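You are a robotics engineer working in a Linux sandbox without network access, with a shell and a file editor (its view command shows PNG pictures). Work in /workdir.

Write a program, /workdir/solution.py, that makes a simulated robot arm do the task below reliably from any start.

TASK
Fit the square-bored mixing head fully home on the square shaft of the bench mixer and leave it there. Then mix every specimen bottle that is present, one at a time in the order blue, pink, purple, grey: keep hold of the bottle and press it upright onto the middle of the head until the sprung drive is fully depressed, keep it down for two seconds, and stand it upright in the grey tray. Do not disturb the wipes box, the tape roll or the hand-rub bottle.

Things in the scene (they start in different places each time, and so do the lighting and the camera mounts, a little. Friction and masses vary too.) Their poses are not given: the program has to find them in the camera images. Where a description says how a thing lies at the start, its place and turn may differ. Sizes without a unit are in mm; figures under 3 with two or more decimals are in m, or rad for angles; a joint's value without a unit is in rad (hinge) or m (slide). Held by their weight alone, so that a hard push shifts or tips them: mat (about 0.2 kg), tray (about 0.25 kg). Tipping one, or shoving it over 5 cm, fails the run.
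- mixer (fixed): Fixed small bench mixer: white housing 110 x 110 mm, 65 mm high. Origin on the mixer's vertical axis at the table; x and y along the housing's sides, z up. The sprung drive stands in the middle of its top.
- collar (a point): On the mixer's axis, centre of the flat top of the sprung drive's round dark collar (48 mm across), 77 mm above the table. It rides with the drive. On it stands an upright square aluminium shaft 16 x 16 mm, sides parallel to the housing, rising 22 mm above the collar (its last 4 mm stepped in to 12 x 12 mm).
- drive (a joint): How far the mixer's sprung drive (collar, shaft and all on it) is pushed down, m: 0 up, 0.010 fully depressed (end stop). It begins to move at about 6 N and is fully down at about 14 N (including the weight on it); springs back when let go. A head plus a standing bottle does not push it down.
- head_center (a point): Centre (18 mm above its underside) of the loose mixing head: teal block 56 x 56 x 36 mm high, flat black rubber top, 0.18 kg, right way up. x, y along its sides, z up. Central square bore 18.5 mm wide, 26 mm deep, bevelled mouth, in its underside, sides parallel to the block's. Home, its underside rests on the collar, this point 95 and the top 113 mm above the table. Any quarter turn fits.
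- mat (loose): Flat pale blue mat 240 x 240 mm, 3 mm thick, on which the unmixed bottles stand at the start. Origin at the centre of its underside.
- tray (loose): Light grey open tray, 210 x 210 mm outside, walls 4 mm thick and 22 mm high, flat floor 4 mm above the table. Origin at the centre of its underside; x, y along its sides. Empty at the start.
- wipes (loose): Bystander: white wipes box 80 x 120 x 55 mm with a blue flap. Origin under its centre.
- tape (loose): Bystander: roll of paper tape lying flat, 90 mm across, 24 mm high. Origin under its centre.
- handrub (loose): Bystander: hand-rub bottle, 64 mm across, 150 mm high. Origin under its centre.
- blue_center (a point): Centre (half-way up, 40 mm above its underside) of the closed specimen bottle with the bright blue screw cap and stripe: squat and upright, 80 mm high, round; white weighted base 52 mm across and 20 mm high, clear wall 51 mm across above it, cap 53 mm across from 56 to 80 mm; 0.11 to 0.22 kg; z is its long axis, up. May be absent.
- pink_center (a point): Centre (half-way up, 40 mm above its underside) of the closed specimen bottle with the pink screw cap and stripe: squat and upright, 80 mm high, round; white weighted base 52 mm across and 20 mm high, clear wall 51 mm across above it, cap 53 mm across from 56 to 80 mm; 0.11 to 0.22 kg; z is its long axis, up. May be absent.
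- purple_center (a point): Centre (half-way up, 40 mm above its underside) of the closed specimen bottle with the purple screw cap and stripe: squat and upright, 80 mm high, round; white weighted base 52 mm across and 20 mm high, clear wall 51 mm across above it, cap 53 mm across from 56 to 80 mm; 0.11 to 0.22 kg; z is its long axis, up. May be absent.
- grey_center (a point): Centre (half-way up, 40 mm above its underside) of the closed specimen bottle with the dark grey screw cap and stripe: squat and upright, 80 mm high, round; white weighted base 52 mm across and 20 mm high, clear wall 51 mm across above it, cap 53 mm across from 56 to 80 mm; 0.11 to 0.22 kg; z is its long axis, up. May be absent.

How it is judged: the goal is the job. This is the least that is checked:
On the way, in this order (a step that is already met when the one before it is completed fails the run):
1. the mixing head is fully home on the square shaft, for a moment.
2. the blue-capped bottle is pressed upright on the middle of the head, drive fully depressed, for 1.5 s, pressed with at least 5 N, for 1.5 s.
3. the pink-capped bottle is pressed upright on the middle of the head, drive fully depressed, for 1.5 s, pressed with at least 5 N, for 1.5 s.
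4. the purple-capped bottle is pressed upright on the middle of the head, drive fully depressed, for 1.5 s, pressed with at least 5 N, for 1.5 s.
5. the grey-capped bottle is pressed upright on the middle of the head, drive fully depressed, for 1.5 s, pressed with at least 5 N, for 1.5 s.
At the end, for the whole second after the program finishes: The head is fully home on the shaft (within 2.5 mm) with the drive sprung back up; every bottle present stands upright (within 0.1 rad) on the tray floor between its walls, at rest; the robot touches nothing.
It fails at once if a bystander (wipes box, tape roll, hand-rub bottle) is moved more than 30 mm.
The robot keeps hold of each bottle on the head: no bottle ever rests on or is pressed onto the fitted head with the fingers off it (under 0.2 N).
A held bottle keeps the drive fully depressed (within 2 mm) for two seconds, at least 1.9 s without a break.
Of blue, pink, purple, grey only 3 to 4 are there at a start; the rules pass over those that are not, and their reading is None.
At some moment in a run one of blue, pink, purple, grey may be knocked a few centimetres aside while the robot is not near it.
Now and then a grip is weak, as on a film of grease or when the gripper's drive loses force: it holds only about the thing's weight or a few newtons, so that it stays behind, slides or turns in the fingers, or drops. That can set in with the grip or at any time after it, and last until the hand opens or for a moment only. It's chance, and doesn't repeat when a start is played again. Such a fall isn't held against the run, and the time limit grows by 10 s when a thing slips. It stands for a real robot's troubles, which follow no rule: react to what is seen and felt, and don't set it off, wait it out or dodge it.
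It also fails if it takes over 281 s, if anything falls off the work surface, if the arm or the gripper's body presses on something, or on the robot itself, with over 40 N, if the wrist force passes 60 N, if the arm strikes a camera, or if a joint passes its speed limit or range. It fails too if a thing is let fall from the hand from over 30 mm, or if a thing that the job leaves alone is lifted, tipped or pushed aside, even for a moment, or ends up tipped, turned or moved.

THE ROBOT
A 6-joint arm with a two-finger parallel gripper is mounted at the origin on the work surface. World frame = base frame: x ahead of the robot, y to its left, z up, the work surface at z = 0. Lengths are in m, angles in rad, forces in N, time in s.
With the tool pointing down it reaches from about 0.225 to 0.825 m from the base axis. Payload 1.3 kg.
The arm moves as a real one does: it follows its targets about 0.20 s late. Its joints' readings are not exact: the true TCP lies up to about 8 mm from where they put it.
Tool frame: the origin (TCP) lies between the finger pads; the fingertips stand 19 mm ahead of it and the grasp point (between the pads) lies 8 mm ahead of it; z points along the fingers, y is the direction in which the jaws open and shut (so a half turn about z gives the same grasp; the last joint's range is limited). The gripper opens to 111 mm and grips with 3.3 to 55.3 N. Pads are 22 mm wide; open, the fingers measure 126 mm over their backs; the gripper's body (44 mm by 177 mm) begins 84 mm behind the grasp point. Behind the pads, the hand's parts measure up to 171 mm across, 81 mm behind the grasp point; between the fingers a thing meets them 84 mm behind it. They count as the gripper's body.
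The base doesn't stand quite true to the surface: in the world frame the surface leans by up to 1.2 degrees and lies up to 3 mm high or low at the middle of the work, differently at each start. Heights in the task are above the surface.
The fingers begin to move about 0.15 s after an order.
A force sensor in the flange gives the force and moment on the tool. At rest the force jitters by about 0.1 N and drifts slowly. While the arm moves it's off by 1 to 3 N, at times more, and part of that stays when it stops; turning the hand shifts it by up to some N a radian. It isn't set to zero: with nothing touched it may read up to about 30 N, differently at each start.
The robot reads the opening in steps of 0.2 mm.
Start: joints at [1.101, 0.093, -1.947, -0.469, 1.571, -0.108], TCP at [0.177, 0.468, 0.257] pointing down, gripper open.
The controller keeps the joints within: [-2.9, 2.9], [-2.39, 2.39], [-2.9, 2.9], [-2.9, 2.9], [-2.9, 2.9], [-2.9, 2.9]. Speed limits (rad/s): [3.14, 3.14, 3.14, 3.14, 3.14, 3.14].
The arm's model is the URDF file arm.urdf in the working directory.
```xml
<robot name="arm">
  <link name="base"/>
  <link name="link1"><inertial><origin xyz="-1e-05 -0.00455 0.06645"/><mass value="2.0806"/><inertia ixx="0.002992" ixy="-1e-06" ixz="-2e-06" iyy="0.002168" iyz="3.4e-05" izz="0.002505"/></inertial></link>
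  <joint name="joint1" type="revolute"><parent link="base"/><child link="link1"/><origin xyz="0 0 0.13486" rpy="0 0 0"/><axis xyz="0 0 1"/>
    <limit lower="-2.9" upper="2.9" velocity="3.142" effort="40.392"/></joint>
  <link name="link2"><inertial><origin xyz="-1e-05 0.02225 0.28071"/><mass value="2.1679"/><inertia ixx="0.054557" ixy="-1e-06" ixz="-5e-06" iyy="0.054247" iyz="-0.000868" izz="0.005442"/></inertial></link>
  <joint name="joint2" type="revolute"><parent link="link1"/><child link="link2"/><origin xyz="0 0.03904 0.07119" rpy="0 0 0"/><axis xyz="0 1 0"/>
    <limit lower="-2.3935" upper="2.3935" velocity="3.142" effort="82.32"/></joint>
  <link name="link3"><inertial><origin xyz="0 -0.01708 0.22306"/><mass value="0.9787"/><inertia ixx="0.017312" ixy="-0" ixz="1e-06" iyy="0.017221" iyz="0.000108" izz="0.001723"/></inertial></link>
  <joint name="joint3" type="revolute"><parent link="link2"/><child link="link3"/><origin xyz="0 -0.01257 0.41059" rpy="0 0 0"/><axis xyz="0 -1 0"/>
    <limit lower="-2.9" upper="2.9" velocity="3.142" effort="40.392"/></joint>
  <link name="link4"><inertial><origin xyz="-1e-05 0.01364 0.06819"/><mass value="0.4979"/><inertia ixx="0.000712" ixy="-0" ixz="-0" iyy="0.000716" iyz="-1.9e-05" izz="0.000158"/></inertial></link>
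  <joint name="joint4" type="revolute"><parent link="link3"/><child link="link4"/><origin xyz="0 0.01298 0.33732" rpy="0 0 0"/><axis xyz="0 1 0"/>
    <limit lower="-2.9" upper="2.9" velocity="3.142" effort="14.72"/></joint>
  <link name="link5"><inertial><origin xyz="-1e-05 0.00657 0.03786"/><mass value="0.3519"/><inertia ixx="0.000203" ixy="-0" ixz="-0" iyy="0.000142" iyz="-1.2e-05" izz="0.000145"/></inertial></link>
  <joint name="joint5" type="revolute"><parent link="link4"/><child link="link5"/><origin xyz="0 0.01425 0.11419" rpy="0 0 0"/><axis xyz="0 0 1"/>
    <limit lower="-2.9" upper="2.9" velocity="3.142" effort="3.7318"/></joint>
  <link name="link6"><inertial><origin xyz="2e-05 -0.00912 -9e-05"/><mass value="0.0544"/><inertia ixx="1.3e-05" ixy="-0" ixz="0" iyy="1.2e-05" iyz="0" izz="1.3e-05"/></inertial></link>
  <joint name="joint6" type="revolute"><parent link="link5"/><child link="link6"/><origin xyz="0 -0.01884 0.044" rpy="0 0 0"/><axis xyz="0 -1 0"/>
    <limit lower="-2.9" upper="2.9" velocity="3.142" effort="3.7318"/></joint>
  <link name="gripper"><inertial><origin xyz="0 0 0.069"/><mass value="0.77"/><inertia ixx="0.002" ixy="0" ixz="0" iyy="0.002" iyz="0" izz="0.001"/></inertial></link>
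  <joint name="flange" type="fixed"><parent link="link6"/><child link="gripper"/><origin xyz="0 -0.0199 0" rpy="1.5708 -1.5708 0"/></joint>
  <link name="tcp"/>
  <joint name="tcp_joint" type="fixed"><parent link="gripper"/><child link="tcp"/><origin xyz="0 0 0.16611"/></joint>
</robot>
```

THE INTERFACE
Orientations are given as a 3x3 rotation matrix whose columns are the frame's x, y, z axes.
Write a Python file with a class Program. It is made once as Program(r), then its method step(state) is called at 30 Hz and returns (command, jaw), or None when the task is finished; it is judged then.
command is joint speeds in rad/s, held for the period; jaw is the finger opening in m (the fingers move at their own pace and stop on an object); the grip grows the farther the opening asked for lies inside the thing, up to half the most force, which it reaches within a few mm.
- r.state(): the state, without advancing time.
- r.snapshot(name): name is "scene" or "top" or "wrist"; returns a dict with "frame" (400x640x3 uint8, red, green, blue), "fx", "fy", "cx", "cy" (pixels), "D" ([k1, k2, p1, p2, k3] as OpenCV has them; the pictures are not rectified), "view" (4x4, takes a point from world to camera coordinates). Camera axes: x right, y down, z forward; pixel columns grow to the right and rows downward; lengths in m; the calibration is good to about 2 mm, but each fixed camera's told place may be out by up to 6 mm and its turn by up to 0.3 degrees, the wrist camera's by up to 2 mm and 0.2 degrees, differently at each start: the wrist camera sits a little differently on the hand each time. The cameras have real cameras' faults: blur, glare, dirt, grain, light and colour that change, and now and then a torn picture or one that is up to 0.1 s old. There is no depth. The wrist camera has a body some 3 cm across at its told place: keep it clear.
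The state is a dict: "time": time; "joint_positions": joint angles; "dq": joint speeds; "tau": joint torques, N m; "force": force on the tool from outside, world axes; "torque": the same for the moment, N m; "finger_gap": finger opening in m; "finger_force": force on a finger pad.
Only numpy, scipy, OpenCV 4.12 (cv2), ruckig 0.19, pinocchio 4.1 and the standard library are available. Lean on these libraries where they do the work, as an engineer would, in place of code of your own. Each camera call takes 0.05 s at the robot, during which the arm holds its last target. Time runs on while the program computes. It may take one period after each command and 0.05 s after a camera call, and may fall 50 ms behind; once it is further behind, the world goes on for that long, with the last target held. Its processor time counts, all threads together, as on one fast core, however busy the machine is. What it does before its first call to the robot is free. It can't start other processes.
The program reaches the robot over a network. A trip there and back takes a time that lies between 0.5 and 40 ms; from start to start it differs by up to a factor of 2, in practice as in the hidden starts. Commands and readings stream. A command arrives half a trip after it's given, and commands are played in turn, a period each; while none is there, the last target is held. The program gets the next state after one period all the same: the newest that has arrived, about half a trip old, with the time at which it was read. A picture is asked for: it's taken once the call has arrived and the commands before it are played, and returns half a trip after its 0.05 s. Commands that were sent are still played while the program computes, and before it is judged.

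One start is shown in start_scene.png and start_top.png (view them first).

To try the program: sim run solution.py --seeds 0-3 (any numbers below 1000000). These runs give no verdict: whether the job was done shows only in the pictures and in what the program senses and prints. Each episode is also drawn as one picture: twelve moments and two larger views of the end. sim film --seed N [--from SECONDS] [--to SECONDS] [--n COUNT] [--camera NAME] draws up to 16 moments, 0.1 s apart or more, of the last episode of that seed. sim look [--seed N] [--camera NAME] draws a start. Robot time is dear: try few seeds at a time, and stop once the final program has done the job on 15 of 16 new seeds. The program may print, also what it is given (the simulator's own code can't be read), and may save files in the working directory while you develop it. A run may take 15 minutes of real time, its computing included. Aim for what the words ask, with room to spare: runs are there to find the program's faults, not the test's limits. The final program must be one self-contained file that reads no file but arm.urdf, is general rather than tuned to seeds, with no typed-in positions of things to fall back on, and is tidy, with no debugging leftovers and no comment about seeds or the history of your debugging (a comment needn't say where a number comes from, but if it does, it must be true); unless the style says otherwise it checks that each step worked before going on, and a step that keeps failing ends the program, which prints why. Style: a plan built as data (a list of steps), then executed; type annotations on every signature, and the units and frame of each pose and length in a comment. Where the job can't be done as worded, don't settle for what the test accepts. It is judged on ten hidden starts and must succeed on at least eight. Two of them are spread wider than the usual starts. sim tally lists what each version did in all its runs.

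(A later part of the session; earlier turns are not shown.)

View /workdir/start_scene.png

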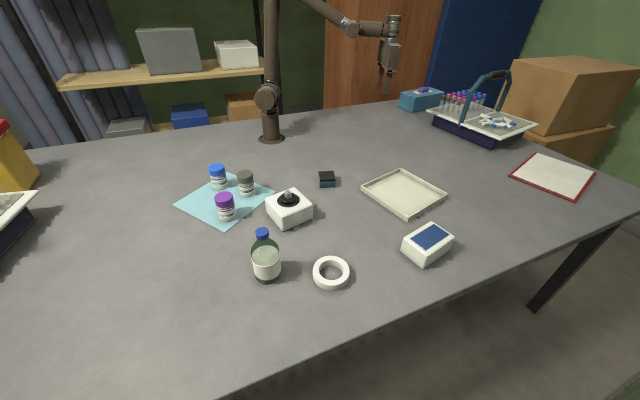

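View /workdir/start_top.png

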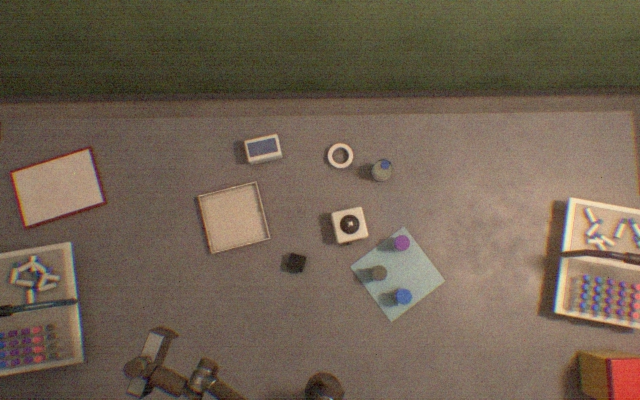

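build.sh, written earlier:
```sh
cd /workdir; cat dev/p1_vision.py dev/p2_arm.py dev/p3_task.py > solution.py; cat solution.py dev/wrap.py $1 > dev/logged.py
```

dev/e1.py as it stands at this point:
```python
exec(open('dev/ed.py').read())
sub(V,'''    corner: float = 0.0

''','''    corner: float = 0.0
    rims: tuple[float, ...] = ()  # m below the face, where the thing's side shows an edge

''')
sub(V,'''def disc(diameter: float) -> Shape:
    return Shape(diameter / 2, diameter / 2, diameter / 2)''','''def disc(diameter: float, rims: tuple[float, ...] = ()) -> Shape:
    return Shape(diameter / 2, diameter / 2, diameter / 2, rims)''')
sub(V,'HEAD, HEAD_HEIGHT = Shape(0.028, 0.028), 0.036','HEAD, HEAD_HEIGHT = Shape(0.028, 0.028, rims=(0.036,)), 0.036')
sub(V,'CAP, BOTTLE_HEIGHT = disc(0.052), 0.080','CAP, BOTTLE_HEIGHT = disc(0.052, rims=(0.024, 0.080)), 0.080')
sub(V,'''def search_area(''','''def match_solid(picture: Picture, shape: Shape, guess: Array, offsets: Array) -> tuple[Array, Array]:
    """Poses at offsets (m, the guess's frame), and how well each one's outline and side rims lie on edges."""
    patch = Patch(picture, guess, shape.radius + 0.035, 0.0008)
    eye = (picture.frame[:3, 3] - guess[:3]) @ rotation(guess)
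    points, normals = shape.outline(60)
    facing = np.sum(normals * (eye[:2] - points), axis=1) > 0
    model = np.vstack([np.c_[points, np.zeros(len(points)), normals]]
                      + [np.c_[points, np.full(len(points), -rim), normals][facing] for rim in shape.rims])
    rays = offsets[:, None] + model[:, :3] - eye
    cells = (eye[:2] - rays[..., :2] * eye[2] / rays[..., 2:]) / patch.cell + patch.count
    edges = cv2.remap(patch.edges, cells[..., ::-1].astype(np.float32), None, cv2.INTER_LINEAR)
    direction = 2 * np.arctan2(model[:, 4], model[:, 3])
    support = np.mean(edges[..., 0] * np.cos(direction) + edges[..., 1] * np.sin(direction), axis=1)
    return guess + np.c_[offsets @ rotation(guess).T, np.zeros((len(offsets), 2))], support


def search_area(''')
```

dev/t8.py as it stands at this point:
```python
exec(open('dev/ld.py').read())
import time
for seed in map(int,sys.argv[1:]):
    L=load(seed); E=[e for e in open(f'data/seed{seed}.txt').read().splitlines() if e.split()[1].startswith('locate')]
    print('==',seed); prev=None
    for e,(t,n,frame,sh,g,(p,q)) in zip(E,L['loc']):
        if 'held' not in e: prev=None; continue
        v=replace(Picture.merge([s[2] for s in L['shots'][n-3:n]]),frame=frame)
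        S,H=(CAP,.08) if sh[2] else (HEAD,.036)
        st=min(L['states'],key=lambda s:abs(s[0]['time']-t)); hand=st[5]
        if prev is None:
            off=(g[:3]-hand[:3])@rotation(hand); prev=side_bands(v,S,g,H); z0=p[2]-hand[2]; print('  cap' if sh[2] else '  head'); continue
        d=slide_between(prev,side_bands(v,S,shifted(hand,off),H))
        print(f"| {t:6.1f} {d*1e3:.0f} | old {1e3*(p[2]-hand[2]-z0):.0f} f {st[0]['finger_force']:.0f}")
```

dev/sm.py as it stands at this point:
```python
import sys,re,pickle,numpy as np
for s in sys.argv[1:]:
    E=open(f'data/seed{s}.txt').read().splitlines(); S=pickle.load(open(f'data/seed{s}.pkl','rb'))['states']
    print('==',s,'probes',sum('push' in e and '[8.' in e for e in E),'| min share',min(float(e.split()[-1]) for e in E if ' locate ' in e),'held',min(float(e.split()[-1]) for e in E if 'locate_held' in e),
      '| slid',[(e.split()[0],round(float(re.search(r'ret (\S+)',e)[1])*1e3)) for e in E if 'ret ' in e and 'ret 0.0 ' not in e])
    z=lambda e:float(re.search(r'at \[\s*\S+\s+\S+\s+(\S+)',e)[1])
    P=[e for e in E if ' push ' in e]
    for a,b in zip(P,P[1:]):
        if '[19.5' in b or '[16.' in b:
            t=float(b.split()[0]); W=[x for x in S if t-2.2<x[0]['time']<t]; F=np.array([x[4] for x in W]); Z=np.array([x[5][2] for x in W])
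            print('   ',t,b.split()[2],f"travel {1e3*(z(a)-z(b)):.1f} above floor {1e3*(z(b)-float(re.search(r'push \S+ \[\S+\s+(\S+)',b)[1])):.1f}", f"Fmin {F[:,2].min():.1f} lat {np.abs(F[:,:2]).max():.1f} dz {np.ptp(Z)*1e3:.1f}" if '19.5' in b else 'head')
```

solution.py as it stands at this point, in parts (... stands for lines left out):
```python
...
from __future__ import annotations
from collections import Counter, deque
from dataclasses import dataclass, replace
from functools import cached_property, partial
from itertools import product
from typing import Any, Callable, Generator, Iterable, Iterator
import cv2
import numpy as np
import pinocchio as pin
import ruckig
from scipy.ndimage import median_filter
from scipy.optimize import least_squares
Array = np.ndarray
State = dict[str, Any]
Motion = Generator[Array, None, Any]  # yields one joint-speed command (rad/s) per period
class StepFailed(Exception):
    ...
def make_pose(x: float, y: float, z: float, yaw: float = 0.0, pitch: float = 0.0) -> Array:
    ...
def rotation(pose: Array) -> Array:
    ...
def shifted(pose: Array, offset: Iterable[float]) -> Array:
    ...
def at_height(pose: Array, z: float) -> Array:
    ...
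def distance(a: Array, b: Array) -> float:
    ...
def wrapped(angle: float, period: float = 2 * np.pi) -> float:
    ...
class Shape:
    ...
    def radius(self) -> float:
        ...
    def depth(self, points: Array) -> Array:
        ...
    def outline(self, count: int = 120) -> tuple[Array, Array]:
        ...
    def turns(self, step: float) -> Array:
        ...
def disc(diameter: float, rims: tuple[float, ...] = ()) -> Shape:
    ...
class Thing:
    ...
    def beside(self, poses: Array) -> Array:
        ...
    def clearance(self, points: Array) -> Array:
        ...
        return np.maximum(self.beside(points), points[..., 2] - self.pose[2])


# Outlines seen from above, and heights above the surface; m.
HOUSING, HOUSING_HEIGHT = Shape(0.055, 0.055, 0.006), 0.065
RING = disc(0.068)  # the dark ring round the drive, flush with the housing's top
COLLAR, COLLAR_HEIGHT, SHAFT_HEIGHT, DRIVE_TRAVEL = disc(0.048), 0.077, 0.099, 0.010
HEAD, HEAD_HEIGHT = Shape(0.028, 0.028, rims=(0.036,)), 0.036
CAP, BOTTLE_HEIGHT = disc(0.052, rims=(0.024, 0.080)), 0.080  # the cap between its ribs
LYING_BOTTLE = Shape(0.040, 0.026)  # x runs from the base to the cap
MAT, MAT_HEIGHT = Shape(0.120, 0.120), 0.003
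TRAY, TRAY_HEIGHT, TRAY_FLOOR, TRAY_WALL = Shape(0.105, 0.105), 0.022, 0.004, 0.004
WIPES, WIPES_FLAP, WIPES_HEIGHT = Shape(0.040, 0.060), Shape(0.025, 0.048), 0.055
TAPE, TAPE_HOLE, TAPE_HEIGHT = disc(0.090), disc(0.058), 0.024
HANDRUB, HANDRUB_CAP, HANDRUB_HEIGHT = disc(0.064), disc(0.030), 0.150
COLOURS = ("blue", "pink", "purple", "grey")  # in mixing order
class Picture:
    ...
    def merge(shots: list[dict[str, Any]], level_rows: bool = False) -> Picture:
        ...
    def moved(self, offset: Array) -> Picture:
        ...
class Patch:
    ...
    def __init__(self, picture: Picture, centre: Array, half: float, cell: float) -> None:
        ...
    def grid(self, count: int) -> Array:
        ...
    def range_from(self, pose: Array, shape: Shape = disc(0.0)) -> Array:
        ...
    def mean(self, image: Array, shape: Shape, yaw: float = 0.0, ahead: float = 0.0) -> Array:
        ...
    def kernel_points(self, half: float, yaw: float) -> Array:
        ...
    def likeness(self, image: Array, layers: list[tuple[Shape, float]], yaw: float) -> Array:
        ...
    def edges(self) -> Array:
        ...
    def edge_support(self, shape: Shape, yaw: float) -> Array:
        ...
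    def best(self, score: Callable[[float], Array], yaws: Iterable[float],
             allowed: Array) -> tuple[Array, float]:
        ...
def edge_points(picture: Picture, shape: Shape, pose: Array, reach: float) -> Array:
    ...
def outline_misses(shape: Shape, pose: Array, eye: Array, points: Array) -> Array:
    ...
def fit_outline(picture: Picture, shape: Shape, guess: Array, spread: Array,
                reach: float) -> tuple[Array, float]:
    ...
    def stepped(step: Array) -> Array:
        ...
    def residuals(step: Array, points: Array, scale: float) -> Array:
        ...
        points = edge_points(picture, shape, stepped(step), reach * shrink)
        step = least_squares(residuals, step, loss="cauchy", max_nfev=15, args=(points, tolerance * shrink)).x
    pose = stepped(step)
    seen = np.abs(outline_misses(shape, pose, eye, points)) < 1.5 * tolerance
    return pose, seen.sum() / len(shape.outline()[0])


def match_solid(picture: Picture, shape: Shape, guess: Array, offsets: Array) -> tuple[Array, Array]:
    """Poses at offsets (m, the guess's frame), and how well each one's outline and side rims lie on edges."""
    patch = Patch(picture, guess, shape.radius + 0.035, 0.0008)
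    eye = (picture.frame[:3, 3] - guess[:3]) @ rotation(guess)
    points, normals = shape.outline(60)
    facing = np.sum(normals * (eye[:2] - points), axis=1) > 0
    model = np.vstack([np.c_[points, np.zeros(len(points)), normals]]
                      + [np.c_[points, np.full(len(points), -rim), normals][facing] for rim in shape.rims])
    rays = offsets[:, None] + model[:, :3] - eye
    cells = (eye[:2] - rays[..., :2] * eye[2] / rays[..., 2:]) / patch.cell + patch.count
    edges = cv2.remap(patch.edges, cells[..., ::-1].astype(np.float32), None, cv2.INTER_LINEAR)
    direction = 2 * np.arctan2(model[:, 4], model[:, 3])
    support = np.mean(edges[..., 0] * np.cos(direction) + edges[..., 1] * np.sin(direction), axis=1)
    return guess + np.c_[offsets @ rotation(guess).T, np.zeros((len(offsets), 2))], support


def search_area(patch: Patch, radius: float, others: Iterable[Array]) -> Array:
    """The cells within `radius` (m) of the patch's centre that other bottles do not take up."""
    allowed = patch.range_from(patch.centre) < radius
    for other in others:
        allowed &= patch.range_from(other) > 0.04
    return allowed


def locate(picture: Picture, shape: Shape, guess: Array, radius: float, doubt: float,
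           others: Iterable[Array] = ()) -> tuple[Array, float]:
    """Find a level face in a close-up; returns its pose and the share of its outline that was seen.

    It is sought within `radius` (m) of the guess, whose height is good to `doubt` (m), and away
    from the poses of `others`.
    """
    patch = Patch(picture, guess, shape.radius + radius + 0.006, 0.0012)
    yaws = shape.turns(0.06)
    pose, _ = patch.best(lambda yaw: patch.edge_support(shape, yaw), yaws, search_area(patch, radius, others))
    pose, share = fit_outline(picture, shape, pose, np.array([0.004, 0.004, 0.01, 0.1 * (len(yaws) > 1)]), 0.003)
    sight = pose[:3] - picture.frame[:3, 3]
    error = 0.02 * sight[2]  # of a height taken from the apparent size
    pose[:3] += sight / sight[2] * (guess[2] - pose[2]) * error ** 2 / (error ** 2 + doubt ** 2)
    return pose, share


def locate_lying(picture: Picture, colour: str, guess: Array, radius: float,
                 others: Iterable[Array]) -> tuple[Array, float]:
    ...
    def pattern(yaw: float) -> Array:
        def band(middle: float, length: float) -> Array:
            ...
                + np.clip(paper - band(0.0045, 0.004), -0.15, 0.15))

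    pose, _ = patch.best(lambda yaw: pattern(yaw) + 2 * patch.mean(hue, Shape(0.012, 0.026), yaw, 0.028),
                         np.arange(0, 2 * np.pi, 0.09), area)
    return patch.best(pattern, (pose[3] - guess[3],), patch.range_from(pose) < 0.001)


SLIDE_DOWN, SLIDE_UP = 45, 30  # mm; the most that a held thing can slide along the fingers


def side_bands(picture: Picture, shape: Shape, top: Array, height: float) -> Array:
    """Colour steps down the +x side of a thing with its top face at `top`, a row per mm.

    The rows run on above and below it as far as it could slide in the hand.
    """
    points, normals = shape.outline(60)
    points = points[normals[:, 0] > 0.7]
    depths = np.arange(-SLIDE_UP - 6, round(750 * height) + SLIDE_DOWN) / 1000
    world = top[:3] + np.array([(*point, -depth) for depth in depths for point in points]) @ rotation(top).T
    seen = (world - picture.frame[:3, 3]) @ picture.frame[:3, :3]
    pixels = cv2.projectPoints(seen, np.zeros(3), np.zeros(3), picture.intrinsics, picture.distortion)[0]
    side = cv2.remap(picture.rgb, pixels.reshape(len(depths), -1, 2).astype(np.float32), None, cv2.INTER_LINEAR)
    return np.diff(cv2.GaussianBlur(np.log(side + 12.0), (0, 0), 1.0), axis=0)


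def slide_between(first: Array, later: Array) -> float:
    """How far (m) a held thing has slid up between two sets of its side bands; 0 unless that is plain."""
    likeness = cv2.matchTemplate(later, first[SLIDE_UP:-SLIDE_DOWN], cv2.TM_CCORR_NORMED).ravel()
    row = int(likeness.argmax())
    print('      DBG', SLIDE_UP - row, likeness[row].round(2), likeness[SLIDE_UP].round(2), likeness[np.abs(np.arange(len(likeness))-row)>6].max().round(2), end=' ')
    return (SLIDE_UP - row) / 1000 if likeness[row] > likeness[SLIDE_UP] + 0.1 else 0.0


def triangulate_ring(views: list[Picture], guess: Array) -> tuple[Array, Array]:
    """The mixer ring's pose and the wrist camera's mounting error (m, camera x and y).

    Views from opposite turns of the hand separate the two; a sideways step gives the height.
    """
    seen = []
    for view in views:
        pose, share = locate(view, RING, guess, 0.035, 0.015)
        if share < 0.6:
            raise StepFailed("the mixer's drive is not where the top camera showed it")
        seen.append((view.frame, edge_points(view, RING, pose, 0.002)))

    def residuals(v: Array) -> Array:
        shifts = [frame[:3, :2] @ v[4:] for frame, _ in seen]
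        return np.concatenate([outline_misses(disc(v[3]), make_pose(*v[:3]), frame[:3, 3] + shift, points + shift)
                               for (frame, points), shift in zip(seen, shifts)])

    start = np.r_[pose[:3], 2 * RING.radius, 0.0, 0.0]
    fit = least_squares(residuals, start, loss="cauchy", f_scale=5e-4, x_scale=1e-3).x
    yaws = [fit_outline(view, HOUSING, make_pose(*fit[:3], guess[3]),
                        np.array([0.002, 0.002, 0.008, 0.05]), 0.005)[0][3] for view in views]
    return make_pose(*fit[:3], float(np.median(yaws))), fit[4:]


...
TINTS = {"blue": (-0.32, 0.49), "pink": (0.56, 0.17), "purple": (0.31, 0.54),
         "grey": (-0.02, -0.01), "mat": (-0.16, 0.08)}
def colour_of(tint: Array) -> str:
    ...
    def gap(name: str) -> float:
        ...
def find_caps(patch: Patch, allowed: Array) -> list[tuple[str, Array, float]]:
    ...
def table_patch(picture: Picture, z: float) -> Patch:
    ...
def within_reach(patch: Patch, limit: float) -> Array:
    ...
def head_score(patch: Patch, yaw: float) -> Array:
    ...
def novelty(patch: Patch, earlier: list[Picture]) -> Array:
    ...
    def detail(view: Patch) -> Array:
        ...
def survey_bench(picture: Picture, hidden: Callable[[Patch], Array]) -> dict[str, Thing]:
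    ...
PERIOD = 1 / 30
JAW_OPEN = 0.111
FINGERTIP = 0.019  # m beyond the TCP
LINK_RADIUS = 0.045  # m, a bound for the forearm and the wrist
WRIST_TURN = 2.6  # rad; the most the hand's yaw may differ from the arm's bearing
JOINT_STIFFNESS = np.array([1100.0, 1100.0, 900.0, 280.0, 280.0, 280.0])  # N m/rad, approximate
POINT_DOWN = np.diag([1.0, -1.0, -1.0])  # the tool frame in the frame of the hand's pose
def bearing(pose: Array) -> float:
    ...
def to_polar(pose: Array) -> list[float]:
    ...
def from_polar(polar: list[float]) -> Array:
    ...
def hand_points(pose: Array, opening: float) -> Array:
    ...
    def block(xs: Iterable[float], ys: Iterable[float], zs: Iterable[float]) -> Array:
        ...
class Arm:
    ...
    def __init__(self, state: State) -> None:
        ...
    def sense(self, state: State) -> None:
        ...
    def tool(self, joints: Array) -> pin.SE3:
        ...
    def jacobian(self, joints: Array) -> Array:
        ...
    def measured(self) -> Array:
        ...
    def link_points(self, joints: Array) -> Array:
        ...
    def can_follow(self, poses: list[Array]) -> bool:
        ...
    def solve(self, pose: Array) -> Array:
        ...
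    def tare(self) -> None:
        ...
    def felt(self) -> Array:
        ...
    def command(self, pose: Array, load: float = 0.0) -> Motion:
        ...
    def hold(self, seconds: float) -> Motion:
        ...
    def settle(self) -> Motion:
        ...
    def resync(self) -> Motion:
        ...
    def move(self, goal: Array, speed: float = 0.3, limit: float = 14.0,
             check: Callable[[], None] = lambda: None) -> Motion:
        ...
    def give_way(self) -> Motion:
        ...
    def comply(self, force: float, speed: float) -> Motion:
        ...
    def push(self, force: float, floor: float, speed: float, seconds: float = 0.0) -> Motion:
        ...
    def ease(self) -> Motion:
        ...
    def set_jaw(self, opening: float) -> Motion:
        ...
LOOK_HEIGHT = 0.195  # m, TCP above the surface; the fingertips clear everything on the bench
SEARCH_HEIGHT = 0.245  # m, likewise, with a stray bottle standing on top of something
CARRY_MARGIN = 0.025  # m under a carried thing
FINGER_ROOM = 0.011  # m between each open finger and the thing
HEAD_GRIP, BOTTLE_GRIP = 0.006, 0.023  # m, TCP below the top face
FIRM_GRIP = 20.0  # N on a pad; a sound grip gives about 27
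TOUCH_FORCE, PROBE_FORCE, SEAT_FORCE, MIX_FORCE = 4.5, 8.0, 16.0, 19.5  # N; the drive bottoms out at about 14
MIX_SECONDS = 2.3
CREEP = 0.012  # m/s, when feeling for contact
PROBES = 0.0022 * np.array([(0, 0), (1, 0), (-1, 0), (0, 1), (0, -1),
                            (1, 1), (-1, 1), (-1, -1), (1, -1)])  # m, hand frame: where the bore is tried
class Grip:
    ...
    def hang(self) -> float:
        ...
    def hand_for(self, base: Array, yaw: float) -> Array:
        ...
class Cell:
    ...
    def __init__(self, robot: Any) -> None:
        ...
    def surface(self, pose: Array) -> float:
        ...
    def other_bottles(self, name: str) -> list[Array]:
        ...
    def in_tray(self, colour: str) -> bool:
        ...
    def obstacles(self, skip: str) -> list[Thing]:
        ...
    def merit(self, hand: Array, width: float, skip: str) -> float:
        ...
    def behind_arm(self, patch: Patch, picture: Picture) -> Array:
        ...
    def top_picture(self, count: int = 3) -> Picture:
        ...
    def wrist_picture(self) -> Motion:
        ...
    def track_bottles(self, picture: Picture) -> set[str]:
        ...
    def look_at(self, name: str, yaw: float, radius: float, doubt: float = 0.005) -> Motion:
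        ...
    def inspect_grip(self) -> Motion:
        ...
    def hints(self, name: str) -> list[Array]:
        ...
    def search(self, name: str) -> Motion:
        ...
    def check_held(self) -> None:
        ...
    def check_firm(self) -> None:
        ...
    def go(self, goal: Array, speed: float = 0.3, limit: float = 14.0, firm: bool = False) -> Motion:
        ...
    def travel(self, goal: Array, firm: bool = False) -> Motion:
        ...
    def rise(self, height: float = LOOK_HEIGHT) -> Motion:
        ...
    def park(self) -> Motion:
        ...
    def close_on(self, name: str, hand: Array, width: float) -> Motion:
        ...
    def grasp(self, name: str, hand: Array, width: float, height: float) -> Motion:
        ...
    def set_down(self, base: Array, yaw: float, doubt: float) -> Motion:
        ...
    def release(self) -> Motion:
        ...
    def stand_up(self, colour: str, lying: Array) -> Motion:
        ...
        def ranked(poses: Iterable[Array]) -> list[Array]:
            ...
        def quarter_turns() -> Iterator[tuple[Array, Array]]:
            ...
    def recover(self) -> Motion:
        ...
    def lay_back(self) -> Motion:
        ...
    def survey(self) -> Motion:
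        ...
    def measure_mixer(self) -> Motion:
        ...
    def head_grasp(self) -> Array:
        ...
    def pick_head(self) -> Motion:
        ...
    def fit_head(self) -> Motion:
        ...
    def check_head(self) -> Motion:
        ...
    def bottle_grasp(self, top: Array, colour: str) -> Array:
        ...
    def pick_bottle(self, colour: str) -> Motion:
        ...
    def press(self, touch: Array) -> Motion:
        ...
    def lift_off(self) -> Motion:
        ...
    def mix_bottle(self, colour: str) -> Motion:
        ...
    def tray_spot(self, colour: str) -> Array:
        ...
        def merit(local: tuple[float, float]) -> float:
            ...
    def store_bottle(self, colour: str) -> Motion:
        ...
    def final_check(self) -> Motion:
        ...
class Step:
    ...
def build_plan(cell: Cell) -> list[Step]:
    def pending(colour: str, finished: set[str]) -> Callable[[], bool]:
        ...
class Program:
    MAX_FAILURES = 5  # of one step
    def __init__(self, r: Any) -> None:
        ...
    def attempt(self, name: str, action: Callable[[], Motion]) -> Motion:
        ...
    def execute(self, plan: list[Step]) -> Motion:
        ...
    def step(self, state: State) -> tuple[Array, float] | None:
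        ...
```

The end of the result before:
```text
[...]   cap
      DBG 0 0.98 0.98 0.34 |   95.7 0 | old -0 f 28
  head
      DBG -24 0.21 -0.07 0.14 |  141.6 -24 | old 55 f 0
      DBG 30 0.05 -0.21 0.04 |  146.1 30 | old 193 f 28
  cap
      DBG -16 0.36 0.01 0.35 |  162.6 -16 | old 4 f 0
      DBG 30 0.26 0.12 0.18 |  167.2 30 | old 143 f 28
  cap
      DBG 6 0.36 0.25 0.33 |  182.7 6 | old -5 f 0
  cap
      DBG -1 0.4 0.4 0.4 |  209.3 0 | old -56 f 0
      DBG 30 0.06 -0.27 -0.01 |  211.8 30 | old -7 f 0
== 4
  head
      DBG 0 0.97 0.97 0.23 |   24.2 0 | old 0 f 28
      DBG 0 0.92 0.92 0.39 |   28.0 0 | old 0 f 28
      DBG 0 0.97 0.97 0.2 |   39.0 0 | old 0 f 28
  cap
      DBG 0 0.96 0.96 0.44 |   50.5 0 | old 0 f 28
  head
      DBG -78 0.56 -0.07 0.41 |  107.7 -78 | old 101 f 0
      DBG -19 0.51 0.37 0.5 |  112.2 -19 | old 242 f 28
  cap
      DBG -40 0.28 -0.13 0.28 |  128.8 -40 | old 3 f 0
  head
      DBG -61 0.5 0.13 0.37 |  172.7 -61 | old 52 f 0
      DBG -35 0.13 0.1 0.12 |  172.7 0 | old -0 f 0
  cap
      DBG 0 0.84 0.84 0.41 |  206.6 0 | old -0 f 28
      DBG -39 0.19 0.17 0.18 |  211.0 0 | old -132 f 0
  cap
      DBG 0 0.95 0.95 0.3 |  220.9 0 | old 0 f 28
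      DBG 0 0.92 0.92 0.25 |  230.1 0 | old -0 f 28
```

```bash
cd /workdir && cat > dev/e3.py <<'E'
exec(open('dev/ed.py').read())
between(V,'SLIDE_DOWN, SLIDE_UP','def triangulate_ring(','''SLIDE_DOWN, SLIDE_UP = 45, 30  # mm; the most that a held thing can slide along the fingers


def side_bands(picture: Picture, shape: Shape, top: Array, length: float) -> Array:
    """Colour steps over a length (m) down the +x side of a thing whose top face is at `top`; a row per mm.

    The rows run on above and below as far as the thing could slide in the hand.
    """
    points, normals = shape.outline(60)
    points = points[normals[:, 0] > 0.7]
    depths = np.arange(-SLIDE_UP - 6, 1000 * length + SLIDE_DOWN) / 1000
    world = top[:3] + np.array([(*point, -depth) for depth in depths for point in points]) @ rotation(top).T
    seen = (world - picture.frame[:3, 3]) @ picture.frame[:3, :3]
    pixels = cv2.projectPoints(seen, np.zeros(3), np.zeros(3), picture.intrinsics, picture.distortion)[0]
    side = cv2.remap(picture.rgb, pixels.reshape(len(depths), -1, 2).astype(np.float32), None, cv2.INTER_LINEAR)
    return np.diff(cv2.GaussianBlur(np.log(side + 12.0), (0, 0), 1.0), axis=0)


def slide_between(first: Array, later: Array, known: float) -> float:
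    """How far (m) a held thing has slid up between two sets of side bands; `known` unless plainly not."""
    likeness = cv2.matchTemplate(later, first[SLIDE_UP:-SLIDE_DOWN], cv2.TM_CCORR_NORMED).ravel()
    slides = (SLIDE_UP - np.arange(len(likeness))) / 1000
    unmoved = likeness[np.abs(slides - known) < 0.0035].max()
    return float(slides[likeness.argmax()]) if likeness.max() > max(unmoved + 0.2, 0.45) else known


''')
between(V,'def match_solid(','def search_area(','''def match_rims(picture: Picture, shape: Shape, guess: Array) -> Array:
    """The pose near a guess at which the face's outline and the rims down its side lie best on edges."""
    patch = Patch(picture, guess, shape.radius + 0.035, 0.0008)
    eye = (picture.frame[:3, 3] - guess[:3]) @ rotation(guess)
    points, normals = shape.outline(60)
    facing = np.sum(normals * (eye[:2] - points), axis=1) > 0
    model = np.vstack([np.c_[points, np.zeros(len(points)), normals]]
                      + [np.c_[points, np.full(len(points), -rim), normals][facing] for rim in shape.rims])
    steps = np.arange(-6, 7) / 1000
    offsets = np.array([(x, y, 0) + eye / eye[2] * rise for x, y, rise in product(steps, steps, 3 * steps[1:-1])])
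    rays = offsets[:, None] + model[:, :3] - eye
    cells = (eye[:2] - rays[..., :2] * eye[2] / rays[..., 2:]) / patch.cell + patch.count
    edges = cv2.remap(patch.edges, cells[..., ::-1].astype(np.float32), None, cv2.INTER_LINEAR)
    direction = 2 * np.arctan2(model[:, 4], model[:, 3])
    support = edges[..., 0] @ np.cos(direction) + edges[..., 1] @ np.sin(direction)
    return shifted(guess, offsets[support.argmax()])


''')
sub(V,'''    pose, share = fit_outline(picture, shape, pose, np.array([0.004, 0.004, 0.01, 0.1 * (len(yaws) > 1)]), 0.003)
''','''    if shape.rims:
        pose = match_rims(picture, shape, pose)
    pose, share = fit_outline(picture, shape, pose, np.array([0.004, 0.004, 0.01, 0.1 * (len(yaws) > 1)]), 0.003)
''')
sub(V,'HEAD, HEAD_HEIGHT = Shape(0.028, 0.028, rims=(0.036,)), 0.036','HEAD, HEAD_HEIGHT = Shape(0.028, 0.028), 0.036')
E
python3 dev/e3.py; sh dev/build.sh; cat > dev/t9.py <<'E'
exec(open('dev/ld.py').read())
import time,re
for seed in map(int,sys.argv[1:]):
    L=load(seed); EE=open(f'data/seed{seed}.txt').read().splitlines(); E=[(i,e) for i,e in enumerate(EE) if e.split()[1].startswith('locate')]
    print('==',seed)
    z=lambda e:float(re.search(r'at \[\s*\S+\s+\S+\s+(\S+)',e)[1])
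    for (i,e),(t,n,frame,sh,g,(p,q)) in zip(E,L['loc']):
        if 'held' in e or sh[0]!=.026: continue
        v=replace(Picture.merge([s[2] for s in L['shots'][n-3:n]]),frame=frame)
        t0=time.time(); a,s=locate(v,CAP,g,.03,.005); dt=time.time()-t0; b,s2=locate(v,CAP,g,.03,1); m=match_rims(v,CAP,p)
        truth=''
        if 'grasp' in EE[i+1]:
            nx=[k for k in EE[i+2:] if ' push ' in k or ' grasp ' in k]
            if nx and 'push True [4.5' in nx[0]:
                hang=z(nx[0])+.001-(L['things']['mixer'][2]+.048); truth=f"true z-old {1e3*(-.023-hang+.08):.1f}" if abs(hang-.057)<.02 else ''
        print(f"{t:6.1f} guess-old {1e3*(g[2]-p[2]):5.1f} new-old",((a-p)[:3]*1e3).round(1),f"free z {1e3*(b[2]-p[2]):.1f} rims",((m-p)[:3]*1e3).round(1),f"{q:.2f}->{s:.2f} {dt:.2f}",truth)
E
python3 dev/t9.py 29 36 22 11 16 42 44
```

```text
== 29
  42.9 guess-old   4.7 new-old [-0.  0. -0.] free z -5.4 rims [-1.5 -0.4 -6. ] 0.85->0.85 0.04 true z-old -4.1
  69.2 guess-old   3.3 new-old [ 0. -0. -0.] free z -3.3 rims [ 0.7 -0.7  0. ] 0.92->0.92 0.04 
  74.8 guess-old  -3.0 new-old [-1.7 -3.7 -7.3] free z -12.3 rims [ -1.9  -5.4 -15. ] 0.65->0.81 0.04 
  88.2 guess-old  -2.2 new-old [-0.  -0.1 -0.1] free z 2.2 rims [-0.1 -1.9 -3. ] 0.84->0.86 0.04 
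  93.4 guess-old   0.2 new-old [0. 0. 0.] free z -0.2 rims [-0.2 -0.8 -3. ] 0.86->0.86 0.04 
  98.4 guess-old  -0.3 new-old [ 0.  -0.  -0.1] free z 0.2 rims [-0.2 -0.8 -3. ] 0.88->0.88 0.04 
== 36
  40.3 guess-old   0.5 new-old [-0.  0. -0.] free z -0.5 rims [-0.8 -0.2 -3. ] 0.86->0.89 0.04 true z-old 0.9
  67.9 guess-old   0.8 new-old [-0. -0.  0.] free z -0.8 rims [-1.  -0.3 -3. ] 0.97->0.97 0.04 
  71.6 guess-old  -1.2 new-old [-0.1 -0.  -0.2] free z 0.8 rims [-0.7 -0.2 -3. ] 0.76->0.81 0.04 true z-old 0.8
  98.5 guess-old   0.3 new-old [0. 0. 0.] free z -0.3 rims [0. 0. 0.] 0.88->0.88 0.04 
 102.1 guess-old   2.9 new-old [-0. -0. -0.] free z -3.3 rims [-1.7  0.8 -3. ] 0.95->0.94 0.04 true z-old 4.4
 130.3 guess-old  -0.4 new-old [0. 0. 0.] free z 0.4 rims [-0.5  0.6 -3. ] 0.87->0.87 0.04 
 134.2 guess-old   0.6 new-old [0. 0. 0.] free z -0.7 rims [0. 0. 0.] 0.82->0.82 0.04 true z-old 2.1
 165.8 guess-old  -2.2 new-old [-0. -0.  0.] free z 2.4 rims [ 0.6 -0.6  3. ] 0.95->0.95 0.04 
== 22
  41.4 guess-old  -0.8 new-old [0. 0. 0.] free z 0.9 rims [0. 1. 0.] 0.81->0.81 0.05 true z-old 2.3
  69.7 guess-old  -0.7 new-old [-0. -0. -0.] free z 0.8 rims [-2.4 -0.9 -6. ] 0.90->0.90 0.04 
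  73.7 guess-old   1.7 new-old [-0.  0. -0.] free z -1.9 rims [0. 1. 0.] 0.88->0.88 0.04 true z-old 3.4
 101.6 guess-old  -1.6 new-old [ 0. -0.  0.] free z 1.7 rims [0.8 0.1 3. ] 0.84->0.84 0.03 
 105.1 guess-old   1.7 new-old [-0.  0. -0.] free z -1.9 rims [ 0. -1.  0.] 0.93->0.94 0.04 
 115.9 guess-old  -0.2 new-old [-0.  0. -0.] free z 0.2 rims [-1.1  1.2 -6. ] 0.75->0.75 0.04 true z-old 4.1
 143.8 guess-old  -0.7 new-old [-0. -0.  0.] free z 0.8 rims [-0.8 -0.2 -3. ] 0.89->0.90 0.04 
 148.3 guess-old  -0.8 new-old [ 0. -0.  0.] free z 0.9 rims [ 0.3  3.3 -6. ] 0.94->0.94 0.04 
 158.9 guess-old   1.1 new-old [-0.  0. -0.] free z -1.1 rims [-0.1  4.3 -9. ] 0.90->0.90 0.04 true z-old 2.0
 188.5 guess-old   0.3 new-old [-0. -0.  0.] free z -0.3 rims [0. 0. 0.] 0.83->0.83 0.04 
== 11
  42.4 guess-old   2.8 new-old [-1.5 -0.1 -2.7] free z -9.2 rims [-0.8 -0.1 -3. ] 0.68->0.88 0.05 true z-old -1.8
  69.1 guess-old   2.0 new-old [-0.  0. -0.] free z -2.1 rims [ -1.9   4.3 -12. ] 0.79->0.78 0.04 
  73.4 guess-old   3.9 new-old [-0.  0. -0.] free z -4.4 rims [0. 1. 0.] 0.90->0.90 0.04 true z-old -2.0
  99.7 guess-old   2.4 new-old [-0. -0.  0.] free z -2.7 rims [ 0.8 -0.5  0. ] 0.88->0.88 0.04 
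 103.5 guess-old   4.0 new-old [-0. -0. -0.] free z -4.5 rims [ -5.    0.8 -15. ] 0.95->0.95 0.04 true z-old 4.1
 131.1 guess-old   2.0 new-old [ 0.  0. -0.] free z -2.3 rims [ 1.8 -2.2  3. ] 0.85->0.85 0.04 
 134.9 guess-old   3.0 new-old [-0.  0. -0.] free z -3.3 rims [-0.6  0.1 -6. ] 0.88->0.88 0.04 true z-old 0.3
 161.6 guess-old   1.3 new-old [-0.  0. -0.] free z -1.3 rims [ 0.3  0.1 -3. ] 0.93->0.93 0.04 
== 16
  42.2 guess-old   2.4 new-old [ 0. -0.  0.] free z -2.6 rims [1. 0. 0.] 0.94->0.94 0.04 true z-old 3.2
  70.9 guess-old  -0.9 new-old [ 0. -0.  0.] free z 1.0 rims [ 0.5 -0.8  0. ] 0.99->0.99 0.04 
  74.3 guess-old   1.3 new-old [ 0. -0.  0.] free z -1.4 rims [-0.7  0.5 -3. ] 0.94->0.94 0.04 true z-old 3.1
 101.5 guess-old   1.6 new-old [ 0. -0.  0.] free z -1.7 rims [0. 0. 0.] 0.93->0.93 0.04 
 104.8 guess-old   3.3 new-old [-0. -0. -0.] free z -3.8 rims [0. 0. 0.] 0.91->0.92 0.04 true z-old 4.2
 132.5 guess-old  -0.9 new-old [-0. -0.  0.] free z 0.9 rims [-1.6 -0.5 -6. ] 0.74->0.74 0.04 
 136.7 guess-old   0.1 new-old [ 0.  0. -0.] free z -0.1 rims [-1.6  0.6 -3. ] 0.84->0.84 0.04 true z-old 3.7
 164.7 guess-old  -0.5 new-old [0. 0. 0.] free z 0.5 rims [0. 0. 0.] 0.95->0.95 0.04 
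== 42
  40.7 guess-old   1.1 new-old [0. 0. 0.] free z -1.2 rims [0. 1. 0.] 0.90->0.90 0.04 true z-old 1.4
  69.4 guess-old  -0.0 new-old [0. 0. 0.] free z 0.0 rims [0. 0. 0.] 1.00->1.00 0.04 
  73.3 guess-old   1.3 new-old [-0.  0. -0.] free z -1.5 rims [1. 0. 0.] 0.80->0.80 0.04 true z-old 3.4
 102.2 guess-old   0.1 new-old [-0. -0.  0.] free z -0.1 rims [0. 0. 0.] 0.94->0.94 0.04 
 107.3 guess-old   2.6 new-old [0. 0. 0.] free z -2.9 rims [1. 0. 0.] 0.84->0.84 0.04 true z-old 5.1
 136.3 guess-old  -2.0 new-old [ 0. -0.  0.] free z 2.1 rims [0. 0. 0.] 0.91->0.92 0.03 
== 44
  42.5 guess-old   5.9 new-old [ 0. -0.  0.] free z -6.9 rims [ 0.2 -1.2 -3. ] 0.91->0.91 0.04 true z-old -1.6
  69.2 guess-old   1.7 new-old [-0. -0.  0.] free z -1.7 rims [ 0.3  0.1 -3. ] 0.97->0.97 0.04 
  73.3 guess-old   3.8 new-old [-0.  0. -0.] free z -4.3 rims [-0.8  0.  -3. ] 0.88->0.88 0.04 true z-old 0.5
 100.3 guess-old   2.4 new-old [ 0. -0. -0.] free z -2.8 rims [ 1.1 -1.9  3. ] 0.88->0.88 0.04 
 104.4 guess-old   3.2 new-old [-0.   0.  -0.1] free z -3.8 rims [ -3.    0.5 -12. ] 0.83->0.84 0.04 true z-old -3.1
 131.6 guess-old   4.8 new-old [ 0. -0.  0.] free z -5.5 rims [-0.3 -0.7 -3. ] 0.92->0.93 0.04 
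 136.0 guess-old  -3.1 new-old [-3.6  0.3 -7.4] free z -12.4 rims [ -5.9   0.5 -15. ] 0.62->0.89 0.04 
 148.5 guess-old   1.0 new-old [-0.   0.  -0.1] free z -1.4 rims [-0.8  0.2 -6. ] 0.89->0.90 0.04 true z-old 5.5
 176.2 guess-old   0.6 new-old [-0. -0. -0.] free z -0.6 rims [ 0.9 -0.5  0. ] 0.85->0.85 0.04
```

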